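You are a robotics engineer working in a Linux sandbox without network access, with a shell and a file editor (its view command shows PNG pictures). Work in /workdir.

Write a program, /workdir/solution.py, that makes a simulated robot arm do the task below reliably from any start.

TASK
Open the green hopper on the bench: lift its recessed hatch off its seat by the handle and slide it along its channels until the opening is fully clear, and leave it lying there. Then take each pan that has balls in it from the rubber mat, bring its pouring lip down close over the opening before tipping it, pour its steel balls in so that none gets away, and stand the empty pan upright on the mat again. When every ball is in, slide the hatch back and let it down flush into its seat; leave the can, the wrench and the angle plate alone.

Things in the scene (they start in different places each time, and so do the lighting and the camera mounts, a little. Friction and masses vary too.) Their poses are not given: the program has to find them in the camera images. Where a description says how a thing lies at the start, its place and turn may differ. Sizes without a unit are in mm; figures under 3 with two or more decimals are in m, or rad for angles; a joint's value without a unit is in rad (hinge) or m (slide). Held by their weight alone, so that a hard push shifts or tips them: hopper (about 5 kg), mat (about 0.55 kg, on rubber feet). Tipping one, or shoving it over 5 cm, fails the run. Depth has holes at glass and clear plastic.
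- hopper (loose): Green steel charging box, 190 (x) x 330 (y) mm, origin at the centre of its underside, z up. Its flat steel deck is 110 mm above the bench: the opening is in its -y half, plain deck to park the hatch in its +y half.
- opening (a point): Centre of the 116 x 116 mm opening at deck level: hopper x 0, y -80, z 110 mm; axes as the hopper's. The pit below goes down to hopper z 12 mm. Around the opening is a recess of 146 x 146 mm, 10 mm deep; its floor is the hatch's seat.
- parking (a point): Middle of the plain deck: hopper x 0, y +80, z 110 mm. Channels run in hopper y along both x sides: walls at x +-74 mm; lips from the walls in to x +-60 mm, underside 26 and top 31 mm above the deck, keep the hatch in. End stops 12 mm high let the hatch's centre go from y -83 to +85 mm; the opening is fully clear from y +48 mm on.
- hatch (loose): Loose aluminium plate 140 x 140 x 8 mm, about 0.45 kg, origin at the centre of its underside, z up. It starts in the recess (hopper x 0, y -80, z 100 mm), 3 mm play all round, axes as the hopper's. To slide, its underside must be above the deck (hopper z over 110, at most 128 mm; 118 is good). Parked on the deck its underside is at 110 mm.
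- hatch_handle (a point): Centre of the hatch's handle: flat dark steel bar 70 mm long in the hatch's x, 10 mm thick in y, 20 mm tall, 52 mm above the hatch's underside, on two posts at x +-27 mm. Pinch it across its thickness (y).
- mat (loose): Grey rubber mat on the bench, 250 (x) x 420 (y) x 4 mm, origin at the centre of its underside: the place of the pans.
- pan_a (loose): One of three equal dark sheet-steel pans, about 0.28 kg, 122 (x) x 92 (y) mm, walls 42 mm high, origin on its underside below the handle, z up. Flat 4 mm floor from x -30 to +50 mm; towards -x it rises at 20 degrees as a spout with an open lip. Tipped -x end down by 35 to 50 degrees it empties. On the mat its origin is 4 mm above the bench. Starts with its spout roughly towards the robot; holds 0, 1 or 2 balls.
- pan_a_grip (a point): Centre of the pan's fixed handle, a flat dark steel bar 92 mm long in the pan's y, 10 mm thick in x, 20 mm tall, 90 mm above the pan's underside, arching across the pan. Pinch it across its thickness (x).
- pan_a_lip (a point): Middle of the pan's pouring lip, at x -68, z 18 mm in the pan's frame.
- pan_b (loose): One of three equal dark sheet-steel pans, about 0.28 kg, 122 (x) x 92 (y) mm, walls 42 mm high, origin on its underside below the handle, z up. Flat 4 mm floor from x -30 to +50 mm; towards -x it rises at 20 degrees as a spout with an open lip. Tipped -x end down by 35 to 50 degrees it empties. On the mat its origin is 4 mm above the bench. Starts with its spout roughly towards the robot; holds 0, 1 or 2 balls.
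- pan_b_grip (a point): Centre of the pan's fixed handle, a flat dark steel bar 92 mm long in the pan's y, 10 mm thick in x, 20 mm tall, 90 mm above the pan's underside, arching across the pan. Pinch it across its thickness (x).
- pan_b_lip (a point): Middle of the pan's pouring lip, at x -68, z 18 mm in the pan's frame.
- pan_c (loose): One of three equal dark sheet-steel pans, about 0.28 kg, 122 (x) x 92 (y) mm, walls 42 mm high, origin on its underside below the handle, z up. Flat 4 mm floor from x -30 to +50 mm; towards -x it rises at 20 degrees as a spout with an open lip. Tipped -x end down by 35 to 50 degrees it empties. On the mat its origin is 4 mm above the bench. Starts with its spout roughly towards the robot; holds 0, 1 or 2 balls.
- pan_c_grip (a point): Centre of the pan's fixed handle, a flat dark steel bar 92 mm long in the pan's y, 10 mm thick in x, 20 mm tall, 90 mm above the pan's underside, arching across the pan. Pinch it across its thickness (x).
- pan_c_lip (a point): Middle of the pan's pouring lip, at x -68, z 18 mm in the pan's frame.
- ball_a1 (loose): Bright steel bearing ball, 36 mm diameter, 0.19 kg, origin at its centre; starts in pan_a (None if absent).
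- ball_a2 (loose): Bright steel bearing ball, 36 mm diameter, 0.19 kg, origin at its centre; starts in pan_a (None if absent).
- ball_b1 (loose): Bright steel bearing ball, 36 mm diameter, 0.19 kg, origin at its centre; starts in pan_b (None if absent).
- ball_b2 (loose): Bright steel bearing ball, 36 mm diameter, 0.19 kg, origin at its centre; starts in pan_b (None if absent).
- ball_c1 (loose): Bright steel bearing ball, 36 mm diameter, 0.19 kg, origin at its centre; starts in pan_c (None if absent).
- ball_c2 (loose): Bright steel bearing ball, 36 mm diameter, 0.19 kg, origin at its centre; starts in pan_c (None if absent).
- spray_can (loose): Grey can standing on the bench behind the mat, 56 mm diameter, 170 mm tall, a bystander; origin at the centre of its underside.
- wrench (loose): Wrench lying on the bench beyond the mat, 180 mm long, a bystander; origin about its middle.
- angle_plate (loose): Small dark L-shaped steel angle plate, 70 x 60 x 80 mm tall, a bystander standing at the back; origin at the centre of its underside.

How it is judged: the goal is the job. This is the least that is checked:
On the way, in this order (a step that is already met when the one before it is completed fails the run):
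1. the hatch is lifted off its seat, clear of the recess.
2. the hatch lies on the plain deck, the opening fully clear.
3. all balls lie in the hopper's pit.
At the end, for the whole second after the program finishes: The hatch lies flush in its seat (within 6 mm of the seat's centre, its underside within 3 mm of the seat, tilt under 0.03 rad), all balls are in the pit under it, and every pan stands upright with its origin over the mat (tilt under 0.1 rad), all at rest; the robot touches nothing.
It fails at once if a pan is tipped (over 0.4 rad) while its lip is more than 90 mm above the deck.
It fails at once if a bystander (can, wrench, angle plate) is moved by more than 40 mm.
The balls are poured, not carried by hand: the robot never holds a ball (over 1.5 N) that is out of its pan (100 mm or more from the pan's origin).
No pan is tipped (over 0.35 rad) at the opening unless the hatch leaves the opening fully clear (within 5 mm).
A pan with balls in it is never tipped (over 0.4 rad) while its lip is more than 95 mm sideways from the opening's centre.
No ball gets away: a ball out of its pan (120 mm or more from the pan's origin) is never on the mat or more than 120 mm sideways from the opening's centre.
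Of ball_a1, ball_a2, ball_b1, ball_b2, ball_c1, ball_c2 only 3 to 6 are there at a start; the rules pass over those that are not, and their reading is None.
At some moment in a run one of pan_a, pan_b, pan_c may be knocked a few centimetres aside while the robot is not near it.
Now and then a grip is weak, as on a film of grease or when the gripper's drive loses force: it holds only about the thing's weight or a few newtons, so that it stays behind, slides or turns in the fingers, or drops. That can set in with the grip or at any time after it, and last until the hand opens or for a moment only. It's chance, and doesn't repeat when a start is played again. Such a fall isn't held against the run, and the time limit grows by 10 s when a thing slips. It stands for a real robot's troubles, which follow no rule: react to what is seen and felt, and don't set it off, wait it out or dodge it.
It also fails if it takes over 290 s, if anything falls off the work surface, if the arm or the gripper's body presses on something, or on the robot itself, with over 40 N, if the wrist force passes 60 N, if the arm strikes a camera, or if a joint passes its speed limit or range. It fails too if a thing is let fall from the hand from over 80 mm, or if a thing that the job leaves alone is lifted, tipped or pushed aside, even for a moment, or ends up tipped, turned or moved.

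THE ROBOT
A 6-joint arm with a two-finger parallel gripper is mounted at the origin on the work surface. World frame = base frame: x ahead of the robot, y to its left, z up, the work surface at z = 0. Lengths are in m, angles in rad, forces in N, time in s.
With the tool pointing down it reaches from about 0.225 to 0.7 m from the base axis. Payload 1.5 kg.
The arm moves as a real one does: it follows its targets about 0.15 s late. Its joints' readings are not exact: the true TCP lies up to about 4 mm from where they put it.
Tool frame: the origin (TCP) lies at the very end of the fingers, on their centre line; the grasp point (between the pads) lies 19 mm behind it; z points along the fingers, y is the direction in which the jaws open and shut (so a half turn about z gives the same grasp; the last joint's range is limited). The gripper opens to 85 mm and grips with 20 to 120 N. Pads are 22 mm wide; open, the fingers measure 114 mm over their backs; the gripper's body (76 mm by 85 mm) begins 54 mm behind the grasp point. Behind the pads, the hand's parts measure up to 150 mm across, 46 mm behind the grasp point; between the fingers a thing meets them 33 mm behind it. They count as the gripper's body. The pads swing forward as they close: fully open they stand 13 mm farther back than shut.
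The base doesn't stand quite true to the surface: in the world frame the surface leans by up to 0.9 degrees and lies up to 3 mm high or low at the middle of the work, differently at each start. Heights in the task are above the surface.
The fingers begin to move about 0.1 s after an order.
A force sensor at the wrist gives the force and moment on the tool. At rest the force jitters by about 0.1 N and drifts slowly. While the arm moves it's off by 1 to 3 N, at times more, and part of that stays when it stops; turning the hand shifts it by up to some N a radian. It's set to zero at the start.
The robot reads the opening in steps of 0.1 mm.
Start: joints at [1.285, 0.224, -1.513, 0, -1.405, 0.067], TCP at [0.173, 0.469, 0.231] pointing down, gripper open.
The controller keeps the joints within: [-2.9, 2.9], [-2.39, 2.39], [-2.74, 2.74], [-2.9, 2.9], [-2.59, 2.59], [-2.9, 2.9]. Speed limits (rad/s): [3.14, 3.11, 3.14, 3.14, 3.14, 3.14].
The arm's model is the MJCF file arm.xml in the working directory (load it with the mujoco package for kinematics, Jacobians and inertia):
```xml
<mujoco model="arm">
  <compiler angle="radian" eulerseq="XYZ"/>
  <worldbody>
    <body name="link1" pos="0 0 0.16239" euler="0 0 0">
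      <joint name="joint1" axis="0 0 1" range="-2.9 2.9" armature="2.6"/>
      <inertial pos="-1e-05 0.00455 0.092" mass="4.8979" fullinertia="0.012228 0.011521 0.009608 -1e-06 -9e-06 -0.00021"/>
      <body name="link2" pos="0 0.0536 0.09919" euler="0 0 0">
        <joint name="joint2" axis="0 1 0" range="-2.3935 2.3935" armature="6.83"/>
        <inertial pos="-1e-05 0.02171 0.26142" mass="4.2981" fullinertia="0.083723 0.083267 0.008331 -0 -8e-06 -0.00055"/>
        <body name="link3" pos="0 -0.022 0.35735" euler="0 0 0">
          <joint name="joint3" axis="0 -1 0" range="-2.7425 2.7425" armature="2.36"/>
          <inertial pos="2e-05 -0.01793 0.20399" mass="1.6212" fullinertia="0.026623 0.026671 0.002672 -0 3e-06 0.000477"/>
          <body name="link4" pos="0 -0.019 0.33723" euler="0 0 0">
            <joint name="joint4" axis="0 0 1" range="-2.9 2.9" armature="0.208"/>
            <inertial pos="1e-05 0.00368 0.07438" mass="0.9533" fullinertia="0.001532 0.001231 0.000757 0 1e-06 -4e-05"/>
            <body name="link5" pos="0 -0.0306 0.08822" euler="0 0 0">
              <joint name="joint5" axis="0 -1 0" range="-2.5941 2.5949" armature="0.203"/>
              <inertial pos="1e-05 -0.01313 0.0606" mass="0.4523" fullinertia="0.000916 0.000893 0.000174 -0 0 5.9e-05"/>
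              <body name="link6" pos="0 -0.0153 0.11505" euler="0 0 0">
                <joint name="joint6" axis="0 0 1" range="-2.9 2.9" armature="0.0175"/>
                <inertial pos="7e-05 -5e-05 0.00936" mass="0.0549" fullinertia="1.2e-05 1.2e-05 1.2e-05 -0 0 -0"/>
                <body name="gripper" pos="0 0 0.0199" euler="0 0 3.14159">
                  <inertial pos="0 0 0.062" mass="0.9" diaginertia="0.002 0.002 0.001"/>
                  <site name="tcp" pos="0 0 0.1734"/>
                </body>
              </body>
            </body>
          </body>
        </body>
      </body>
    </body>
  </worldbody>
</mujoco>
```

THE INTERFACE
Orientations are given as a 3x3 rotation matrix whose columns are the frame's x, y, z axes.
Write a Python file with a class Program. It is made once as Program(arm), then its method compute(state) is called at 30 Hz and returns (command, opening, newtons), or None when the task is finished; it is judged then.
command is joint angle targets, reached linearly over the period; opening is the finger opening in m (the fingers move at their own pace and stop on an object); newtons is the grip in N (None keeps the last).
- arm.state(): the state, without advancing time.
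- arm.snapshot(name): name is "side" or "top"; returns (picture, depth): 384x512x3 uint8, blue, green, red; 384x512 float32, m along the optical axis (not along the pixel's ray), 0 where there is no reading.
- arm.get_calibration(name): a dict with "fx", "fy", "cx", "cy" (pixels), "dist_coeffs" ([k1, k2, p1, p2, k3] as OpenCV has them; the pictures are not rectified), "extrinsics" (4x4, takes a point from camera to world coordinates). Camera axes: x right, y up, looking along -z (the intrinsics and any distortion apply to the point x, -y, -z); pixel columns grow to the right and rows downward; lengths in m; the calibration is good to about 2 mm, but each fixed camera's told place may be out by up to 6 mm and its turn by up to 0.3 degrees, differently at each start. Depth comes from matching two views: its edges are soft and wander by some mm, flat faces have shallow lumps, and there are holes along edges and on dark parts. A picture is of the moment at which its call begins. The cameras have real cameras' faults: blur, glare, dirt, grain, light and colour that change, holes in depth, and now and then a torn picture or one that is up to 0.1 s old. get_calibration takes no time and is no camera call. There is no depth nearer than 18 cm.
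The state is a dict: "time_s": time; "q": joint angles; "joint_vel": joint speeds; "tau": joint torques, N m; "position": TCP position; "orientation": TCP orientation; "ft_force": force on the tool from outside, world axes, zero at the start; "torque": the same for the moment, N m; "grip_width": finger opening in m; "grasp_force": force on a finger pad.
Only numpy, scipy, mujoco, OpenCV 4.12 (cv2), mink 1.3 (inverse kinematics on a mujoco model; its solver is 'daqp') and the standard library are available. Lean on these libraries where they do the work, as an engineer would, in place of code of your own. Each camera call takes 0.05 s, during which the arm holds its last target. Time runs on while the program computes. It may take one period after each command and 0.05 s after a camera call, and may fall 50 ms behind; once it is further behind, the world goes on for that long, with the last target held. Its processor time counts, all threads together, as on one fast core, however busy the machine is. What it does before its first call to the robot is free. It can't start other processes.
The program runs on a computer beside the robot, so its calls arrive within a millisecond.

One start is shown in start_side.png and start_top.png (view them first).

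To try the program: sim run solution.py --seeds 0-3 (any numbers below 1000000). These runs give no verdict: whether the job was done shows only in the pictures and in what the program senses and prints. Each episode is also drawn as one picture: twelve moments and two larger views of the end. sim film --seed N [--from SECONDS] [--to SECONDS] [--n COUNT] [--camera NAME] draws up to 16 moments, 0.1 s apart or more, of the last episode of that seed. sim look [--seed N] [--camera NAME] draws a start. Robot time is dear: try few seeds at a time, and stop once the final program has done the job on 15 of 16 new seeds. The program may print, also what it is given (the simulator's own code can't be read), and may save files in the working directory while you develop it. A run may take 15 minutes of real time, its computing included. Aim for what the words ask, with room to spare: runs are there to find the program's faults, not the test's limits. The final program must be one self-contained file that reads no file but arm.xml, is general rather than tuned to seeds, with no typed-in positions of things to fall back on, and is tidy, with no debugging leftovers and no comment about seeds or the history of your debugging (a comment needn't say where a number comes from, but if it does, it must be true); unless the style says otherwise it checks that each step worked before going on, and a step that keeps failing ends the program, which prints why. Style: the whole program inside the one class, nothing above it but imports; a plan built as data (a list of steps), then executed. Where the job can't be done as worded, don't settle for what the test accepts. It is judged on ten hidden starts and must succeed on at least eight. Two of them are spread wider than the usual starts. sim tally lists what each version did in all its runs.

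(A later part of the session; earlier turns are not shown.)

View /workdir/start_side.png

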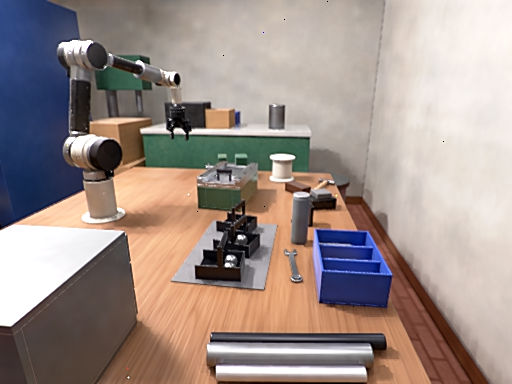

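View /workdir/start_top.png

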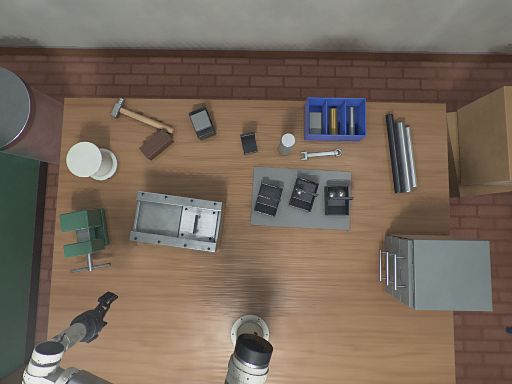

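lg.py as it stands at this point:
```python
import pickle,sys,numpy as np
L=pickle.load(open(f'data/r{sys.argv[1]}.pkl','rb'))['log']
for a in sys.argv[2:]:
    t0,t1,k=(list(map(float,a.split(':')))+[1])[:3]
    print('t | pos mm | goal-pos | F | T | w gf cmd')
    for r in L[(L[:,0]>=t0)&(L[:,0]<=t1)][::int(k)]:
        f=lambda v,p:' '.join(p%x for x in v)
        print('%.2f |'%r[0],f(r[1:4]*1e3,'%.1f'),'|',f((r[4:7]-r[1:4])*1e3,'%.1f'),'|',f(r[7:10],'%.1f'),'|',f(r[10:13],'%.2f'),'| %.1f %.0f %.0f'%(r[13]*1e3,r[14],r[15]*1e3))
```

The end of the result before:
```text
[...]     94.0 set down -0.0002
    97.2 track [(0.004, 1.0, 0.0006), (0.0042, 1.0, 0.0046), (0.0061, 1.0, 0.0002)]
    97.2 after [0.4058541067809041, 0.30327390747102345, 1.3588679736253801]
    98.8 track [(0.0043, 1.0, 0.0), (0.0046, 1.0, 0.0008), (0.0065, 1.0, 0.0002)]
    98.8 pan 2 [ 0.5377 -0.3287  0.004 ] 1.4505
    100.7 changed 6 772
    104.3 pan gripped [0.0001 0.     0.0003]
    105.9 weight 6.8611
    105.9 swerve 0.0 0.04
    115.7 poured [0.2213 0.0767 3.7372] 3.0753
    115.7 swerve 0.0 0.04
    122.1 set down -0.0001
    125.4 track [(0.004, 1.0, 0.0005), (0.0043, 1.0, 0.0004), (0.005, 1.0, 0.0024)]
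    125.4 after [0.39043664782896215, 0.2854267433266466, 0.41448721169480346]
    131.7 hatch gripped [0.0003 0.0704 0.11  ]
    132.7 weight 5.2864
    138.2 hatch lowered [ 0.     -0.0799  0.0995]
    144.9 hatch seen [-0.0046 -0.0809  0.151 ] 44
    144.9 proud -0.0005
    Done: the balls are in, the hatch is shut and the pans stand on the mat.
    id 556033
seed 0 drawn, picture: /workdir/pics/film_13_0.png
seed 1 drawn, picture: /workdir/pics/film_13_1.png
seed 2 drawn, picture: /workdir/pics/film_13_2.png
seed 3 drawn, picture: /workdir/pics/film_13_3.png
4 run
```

```bash
cd /workdir; sed -i 's/r=L\[sl\[0\]\]/w=L[sl[0]]/; s/if r\[:,14\].max()>3: .*/if w[:,14].max()>3: print("WEAK %.1f-%.1f gf %.0f"%(w[0,0],w[-1,0],np.median(w[:,14])))/' devtail.py; python lg.py 770855 50.5:53:3 66.5:69.5:3; sim film --seed 0 --from 66.5 --to 70.5 --n 12 --camera side; ls data pics
```

```text
t | pos mm | goal-pos | F | T | w gf cmd
50.51 | 512.0 -56.3 72.5 | 0.3 -0.3 0.5 | -0.9 1.3 1.2 | 0.20 0.17 0.06 | 10.3 3 7
50.61 | 512.0 -56.3 72.6 | 0.2 -0.2 0.4 | -2.0 0.9 8.6 | 0.20 0.55 -0.05 | 9.1 67 0
50.71 | 512.0 -56.3 72.6 | 0.1 -0.2 0.4 | -0.8 0.8 7.9 | 0.14 0.27 0.07 | 8.9 79 0
50.81 | 512.0 -56.4 72.5 | 0.2 -0.2 0.5 | 0.3 0.1 0.9 | -0.00 0.02 0.04 | 9.7 20 0
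50.91 | 512.0 -56.4 72.5 | 0.2 -0.2 0.5 | 0.9 -0.2 -0.2 | -0.03 -0.02 0.03 | 9.8 13 0
51.01 | 512.0 -56.3 72.5 | 0.2 -0.2 0.5 | 0.8 -0.1 -0.1 | -0.01 -0.00 0.03 | 9.8 12 0
51.11 | 512.0 -56.3 72.5 | 0.2 -0.2 0.5 | 0.8 -0.3 -0.4 | -0.03 -0.02 0.04 | 9.8 12 0
51.21 | 512.0 -56.3 72.5 | 0.2 -0.2 0.5 | 0.7 -0.2 -0.1 | -0.01 -0.02 0.04 | 9.8 12 0
51.31 | 512.0 -56.4 72.5 | 0.2 -0.2 0.8 | 0.7 -0.2 -0.4 | -0.03 -0.02 0.03 | 9.8 12 0
51.41 | 512.0 -56.3 72.5 | 0.2 -0.2 1.7 | 0.8 -0.1 -0.4 | -0.02 -0.02 0.03 | 9.8 12 0
51.51 | 512.0 -56.3 72.5 | 0.2 -0.2 3.1 | 0.8 -0.1 -0.2 | -0.03 -0.02 0.02 | 9.8 12 0
51.61 | 512.0 -56.3 72.5 | 0.2 -0.2 5.0 | 0.9 -0.2 -0.2 | -0.03 -0.02 0.00 | 9.8 12 0
51.71 | 512.0 -56.3 73.4 | 0.2 -0.2 6.2 | 1.4 -0.4 -1.4 | -0.05 -0.10 0.01 | 9.8 12 0
51.81 | 510.7 -56.2 75.3 | 1.5 -0.4 6.5 | -0.2 0.3 -7.1 | 0.03 0.16 0.00 | 8.7 82 0
51.91 | 509.3 -56.1 77.1 | 2.9 -0.5 6.8 | -0.7 0.4 -6.7 | 0.03 0.10 -0.01 | 8.7 82 0
52.01 | 509.7 -56.1 79.9 | 2.4 -0.5 5.5 | 0.0 -0.2 -6.1 | -0.02 0.10 0.01 | 8.7 82 0
52.11 | 511.1 -56.1 83.1 | 1.1 -0.4 3.4 | -0.3 0.3 -6.3 | 0.00 0.07 0.01 | 8.7 82 0
52.21 | 511.7 -56.1 85.0 | 0.5 -0.4 1.9 | -0.2 0.3 -6.4 | 0.00 0.07 0.00 | 8.7 82 0
52.31 | 511.8 -56.1 86.1 | 0.3 -0.4 0.9 | -0.1 -0.1 -6.5 | -0.00 0.06 -0.01 | 8.7 82 0
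52.41 | 511.9 -56.1 86.6 | 0.2 -0.4 0.4 | -0.2 0.1 -6.2 | -0.01 0.08 -0.01 | 8.7 82 0
52.51 | 512.0 -56.1 86.7 | 0.2 -0.4 0.3 | -0.1 -0.1 -6.3 | 0.01 0.08 0.02 | 8.7 82 0
52.61 | 512.1 -56.4 86.8 | 0.1 -0.1 0.2 | -0.1 -0.1 -6.4 | -0.02 0.07 0.01 | 8.7 82 0
52.71 | 512.1 -56.4 86.9 | 0.1 -0.1 0.1 | 0.0 -0.0 -6.5 | 0.00 0.07 0.01 | 8.7 82 0
52.81 | 512.1 -56.4 86.9 | 0.1 -0.1 0.8 | -0.1 -0.0 -6.4 | -0.01 0.07 0.01 | 8.7 82 0
52.91 | 512.1 -56.4 87.2 | 0.3 -0.2 5.2 | 0.0 -0.2 -6.7 | -0.00 0.05 0.00 | 8.7 82 0
t | pos mm | goal-pos | F | T | w gf cmd
66.51 | 510.8 -57.0 83.1 | 0.0 1.0 -0.8 | -0.1 -0.0 -2.4 | 0.00 0.02 0.01 | 8.7 83 0
66.61 | 510.7 -56.6 82.9 | 0.1 0.5 -1.6 | -0.4 0.2 -2.2 | -0.01 0.08 -0.00 | 8.7 83 0
66.71 | 511.0 -56.4 82.1 | -0.1 0.3 -1.7 | -0.1 -0.2 -2.0 | 0.01 0.02 0.00 | 8.7 83 0
66.81 | 510.9 -56.1 81.0 | -0.0 -0.0 -1.7 | -0.0 0.5 -2.4 | 0.01 0.03 -0.00 | 8.7 83 0
66.91 | 510.9 -56.0 80.0 | 0.0 -0.1 -1.6 | -0.2 0.5 -2.4 | -0.02 0.03 -0.00 | 8.7 83 0
67.01 | 510.9 -56.0 79.0 | -0.0 -0.1 -1.7 | -0.3 0.1 -2.3 | -0.00 0.04 0.01 | 8.7 83 0
67.11 | 510.9 -56.0 78.0 | -0.0 -0.1 -1.7 | 0.1 0.3 -2.4 | 0.00 0.03 -0.01 | 8.7 83 0
67.21 | 510.9 -56.0 77.0 | -0.0 -0.1 -1.7 | -0.0 0.4 -2.3 | -0.01 0.01 -0.00 | 8.7 83 0
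67.31 | 510.9 -56.0 76.0 | -0.0 -0.1 -1.7 | -0.3 -0.0 -2.0 | -0.01 0.03 0.00 | 8.7 83 0
67.41 | 511.0 -56.1 75.2 | -0.2 -0.0 -1.9 | 0.0 -0.5 1.7 | 0.01 0.12 0.01 | 8.7 83 0
67.51 | 511.4 -56.1 74.9 | -0.5 0.0 0.1 | -0.5 -1.4 6.9 | -0.10 0.39 -0.01 | 8.7 84 45
67.61 | 511.3 -56.1 74.8 | -0.4 -0.0 0.3 | -0.9 0.3 -0.3 | 0.02 0.03 0.01 | 12.3 0 45
67.71 | 511.3 -56.1 74.8 | -0.4 -0.0 0.2 | -0.5 0.2 -0.0 | -0.00 0.03 -0.01 | 27.0 0 45
67.81 | 511.3 -56.1 74.8 | -0.4 -0.0 0.2 | -0.2 -0.0 0.0 | -0.00 0.02 0.01 | 41.9 0 45
67.91 | 511.3 -56.1 74.8 | -0.4 -0.0 0.2 | -0.4 0.2 0.1 | -0.00 0.01 -0.01 | 45.0 0 45
68.01 | 511.3 -56.1 74.8 | -0.4 -0.0 0.2 | -0.2 0.1 0.2 | -0.00 0.01 -0.01 | 45.0 0 45
68.11 | 511.3 -56.1 74.8 | -0.4 -0.0 0.2 | -0.2 0.2 0.4 | -0.00 0.03 -0.01 | 45.0 0 45
68.21 | 511.3 -56.1 74.8 | -0.4 -0.0 1.3 | -0.1 0.1 0.2 | -0.01 0.03 0.00 | 45.0 0 45
68.31 | 511.3 -56.1 74.8 | -0.4 -0.0 11.3 | -0.3 0.0 0.1 | 0.01 0.03 0.00 | 45.0 0 45
68.41 | 508.5 -55.9 75.9 | 2.4 -0.2 27.6 | 0.2 0.0 -1.2 | -0.00 -0.00 0.00 | 45.0 0 45
68.51 | 505.7 -55.5 86.4 | 5.2 -0.5 30.6 | -0.4 0.2 0.2 | 0.01 0.05 -0.01 | 45.0 0 45
68.61 | 508.1 -55.5 103.3 | 2.8 -0.6 16.8 | 0.1 -0.0 0.4 | 0.02 0.00 -0.01 | 45.0 0 45
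68.71 | 509.8 -55.5 114.6 | 1.0 -0.6 7.9 | -0.3 0.6 0.8 | 0.00 0.02 0.00 | 45.0 0 45
68.81 | 509.9 -55.4 118.8 | 0.9 -0.7 16.1 | -0.4 0.5 -0.2 | 0.02 0.01 0.01 | 45.0 0 45
68.91 | 509.1 -55.3 125.2 | 1.7 -0.8 30.9 | -0.8 -0.1 -1.1 | -0.00 0.02 -0.02 | 45.0 0 45
69.01 | 509.5 -55.1 140.7 | 1.3 -1.0 38.2 | -0.6 0.5 -0.7 | 0.01 0.01 -0.00 | 45.0 0 45
69.11 | 510.3 -54.9 162.0 | 0.5 -1.2 32.7 | -1.0 0.8 0.1 | 0.02 0.02 -0.00 | 45.0 0 45
69.21 | 511.2 -54.8 182.3 | -0.3 -1.3 17.6 | -0.1 -0.3 0.8 | -0.01 0.00 -0.01 | 45.0 0 45
69.31 | 511.6 -54.6 194.7 | -1.2 -1.4 5.3 | -0.5 0.2 1.0 | 0.00 0.02 -0.01 | 45.0 0 45
69.41 | 511.0 -54.6 198.4 | -7.2 -0.7 1.6 | -0.4 0.2 0.2 | 0.01 0.00 -0.00 | 45.0 0 45
picture: /workdir/pics/part_0_0.png
data:
r556033.pkl
r586199.pkl
r770855.pkl
r819938.pkl
s0.pkl
s1.pkl
s2.pkl
s3.pkl
s4.pkl
s5.pkl
s6.pkl
s7.pkl

pics:
a.png
b.png
c.png
film_13_0.png
film_13_1.png
film_13_2.png
film_13_3.png
film_9_0.png
part_0_0.png
t.png
z.png
```

View /workdir/pics/part_0_0.png

```bash
cd /workdir; cat > lk.py <<'E'
import pickle,sys,numpy as np,cv2
d=pickle.load(open(f'data/r{sys.argv[1]}.pkl','rb'));rows=[]
print([round(l['t'],1) for l in d['looks']])
for k in map(int,sys.argv[2:]):
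    l=d['looks'][k];h=l['cloud'][...,2]
    zz=cv2.applyColorMap(np.clip((np.nan_to_num(h)+.01)/.24*255,0,255).astype('u1'),cv2.COLORMAP_TURBO);zz[np.isnan(h)]=0
    c=lambda a:cv2.resize(a[140:280,120:385],None,fx=3.4,fy=3.4,interpolation=cv2.INTER_CUBIC)
    rows.append(np.hstack([c(l['pic']),c(zz)]))
cv2.imwrite('pics/a.png',np.vstack(rows))
E
python lk.py 770855 2 3 5 -1; python lg.py 770855 69.4:70.8:2
```

View /workdir/pics/a.png

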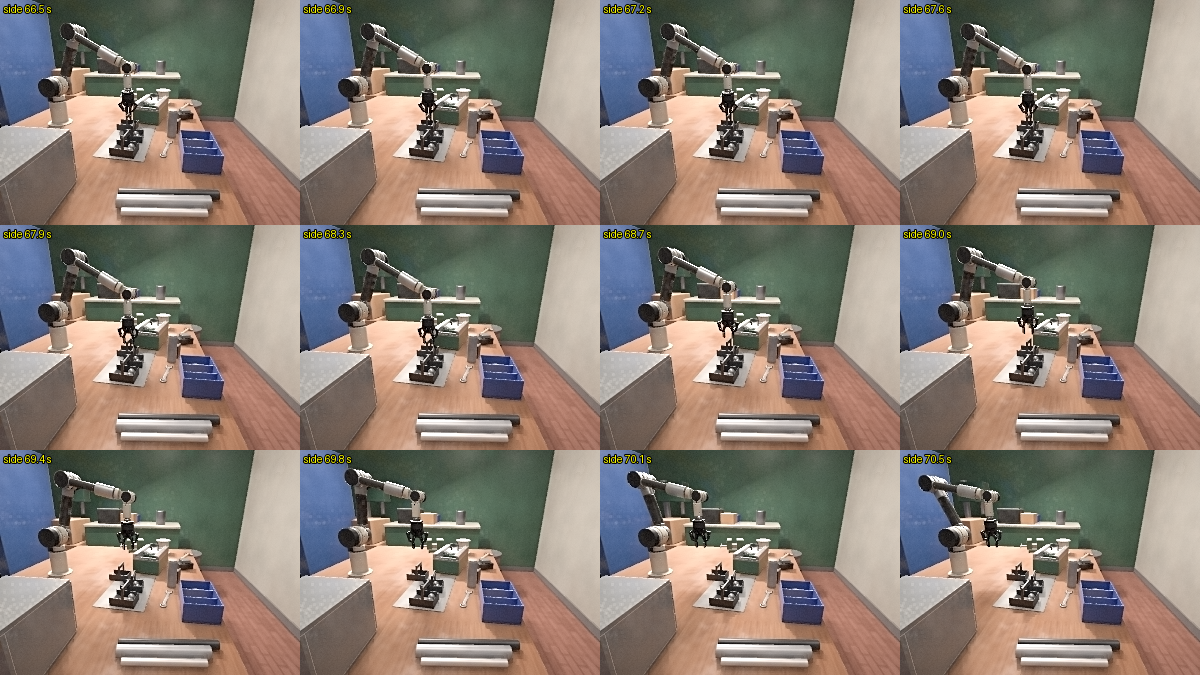

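```text
[0.3, 43.9, 45.6, 70.7, 74.3, 99.9, 102.3, 128.0, 129.4, 155.3, 156.8, 182.7, 202.3]
t | pos mm | goal-pos | F | T | w gf cmd
69.41 | 511.0 -54.6 198.4 | -7.2 -0.7 1.6 | -0.4 0.2 0.2 | 0.01 0.00 -0.00 | 45.0 0 45
69.47 | 510.6 -54.5 199.9 | -17.3 0.4 0.1 | 0.3 0.3 -0.7 | -0.00 -0.03 -0.01 | 45.0 0 45
69.54 | 507.7 -54.3 201.5 | -30.0 1.9 -1.5 | 1.1 0.1 0.2 | -0.01 -0.07 -0.01 | 45.0 0 45
69.61 | 498.1 -53.7 201.3 | -41.0 3.5 -1.3 | 0.8 -0.2 0.3 | -0.02 -0.06 0.00 | 45.0 0 45
69.67 | 484.1 -52.8 200.8 | -51.5 5.3 -0.8 | 1.5 0.2 0.3 | -0.01 -0.04 -0.01 | 45.0 0 45
69.74 | 466.3 -51.7 200.8 | -60.8 7.2 -0.8 | 1.1 -0.6 -0.3 | 0.00 -0.04 0.00 | 45.0 0 45
69.81 | 444.3 -49.8 201.1 | -66.6 8.3 -1.1 | 0.3 0.2 -0.1 | -0.01 -0.03 -0.00 | 45.0 0 45
69.88 | 419.1 -47.1 201.5 | -68.5 8.6 -1.5 | 0.6 0.1 0.7 | -0.00 -0.01 0.00 | 45.0 0 45
69.94 | 393.1 -44.1 201.9 | -67.0 8.3 -1.9 | 0.3 0.9 0.6 | 0.01 0.04 -0.02 | 45.0 0 45
70.01 | 368.0 -41.2 202.3 | -62.5 7.6 -2.3 | 1.2 1.0 -0.2 | 0.00 0.01 -0.00 | 45.0 0 45
70.08 | 342.7 -38.3 202.6 | -52.9 6.4 -2.6 | 0.0 0.3 -0.4 | 0.01 0.07 0.00 | 45.0 0 45
70.14 | 320.5 -35.7 202.8 | -41.1 5.0 -2.8 | -0.4 0.6 -0.4 | -0.00 0.10 0.00 | 45.0 0 45
70.21 | 302.6 -33.7 202.9 | -28.7 3.6 -2.9 | -0.8 0.2 0.5 | 0.00 0.10 -0.00 | 45.0 0 45
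70.28 | 289.6 -32.2 202.9 | -17.3 2.3 -2.9 | -1.6 -0.2 0.5 | -0.00 0.08 -0.00 | 45.0 0 45
70.34 | 281.4 -31.2 202.9 | -9.1 1.3 -2.9 | -1.6 0.4 0.3 | 0.01 0.09 0.00 | 45.0 0 45
70.41 | 277.1 -30.7 202.7 | -4.9 0.8 -2.7 | -0.9 0.6 0.2 | 0.02 0.07 -0.01 | 45.0 0 45
70.47 | 275.1 -30.4 202.1 | -2.9 0.5 -2.1 | -0.3 1.0 0.2 | 0.02 0.03 0.01 | 45.0 0 45
70.54 | 274.1 -30.1 201.3 | -1.8 0.2 -1.3 | -0.2 0.4 0.1 | 0.01 0.02 -0.00 | 45.0 0 45
70.61 | 273.4 -29.9 200.7 | -1.2 0.0 -0.7 | -0.2 0.2 0.2 | -0.01 0.02 -0.00 | 45.0 0 45
70.67 | 273.0 -29.8 200.3 | -0.7 -0.1 -0.3 | -0.1 0.1 0.0 | -0.00 0.01 0.01 | 45.0 0 45
70.74 | 272.8 -29.7 200.1 | -0.5 -0.2 -0.1 | -0.6 0.2 0.3 | 0.00 0.02 0.01 | 45.0 0 45
```

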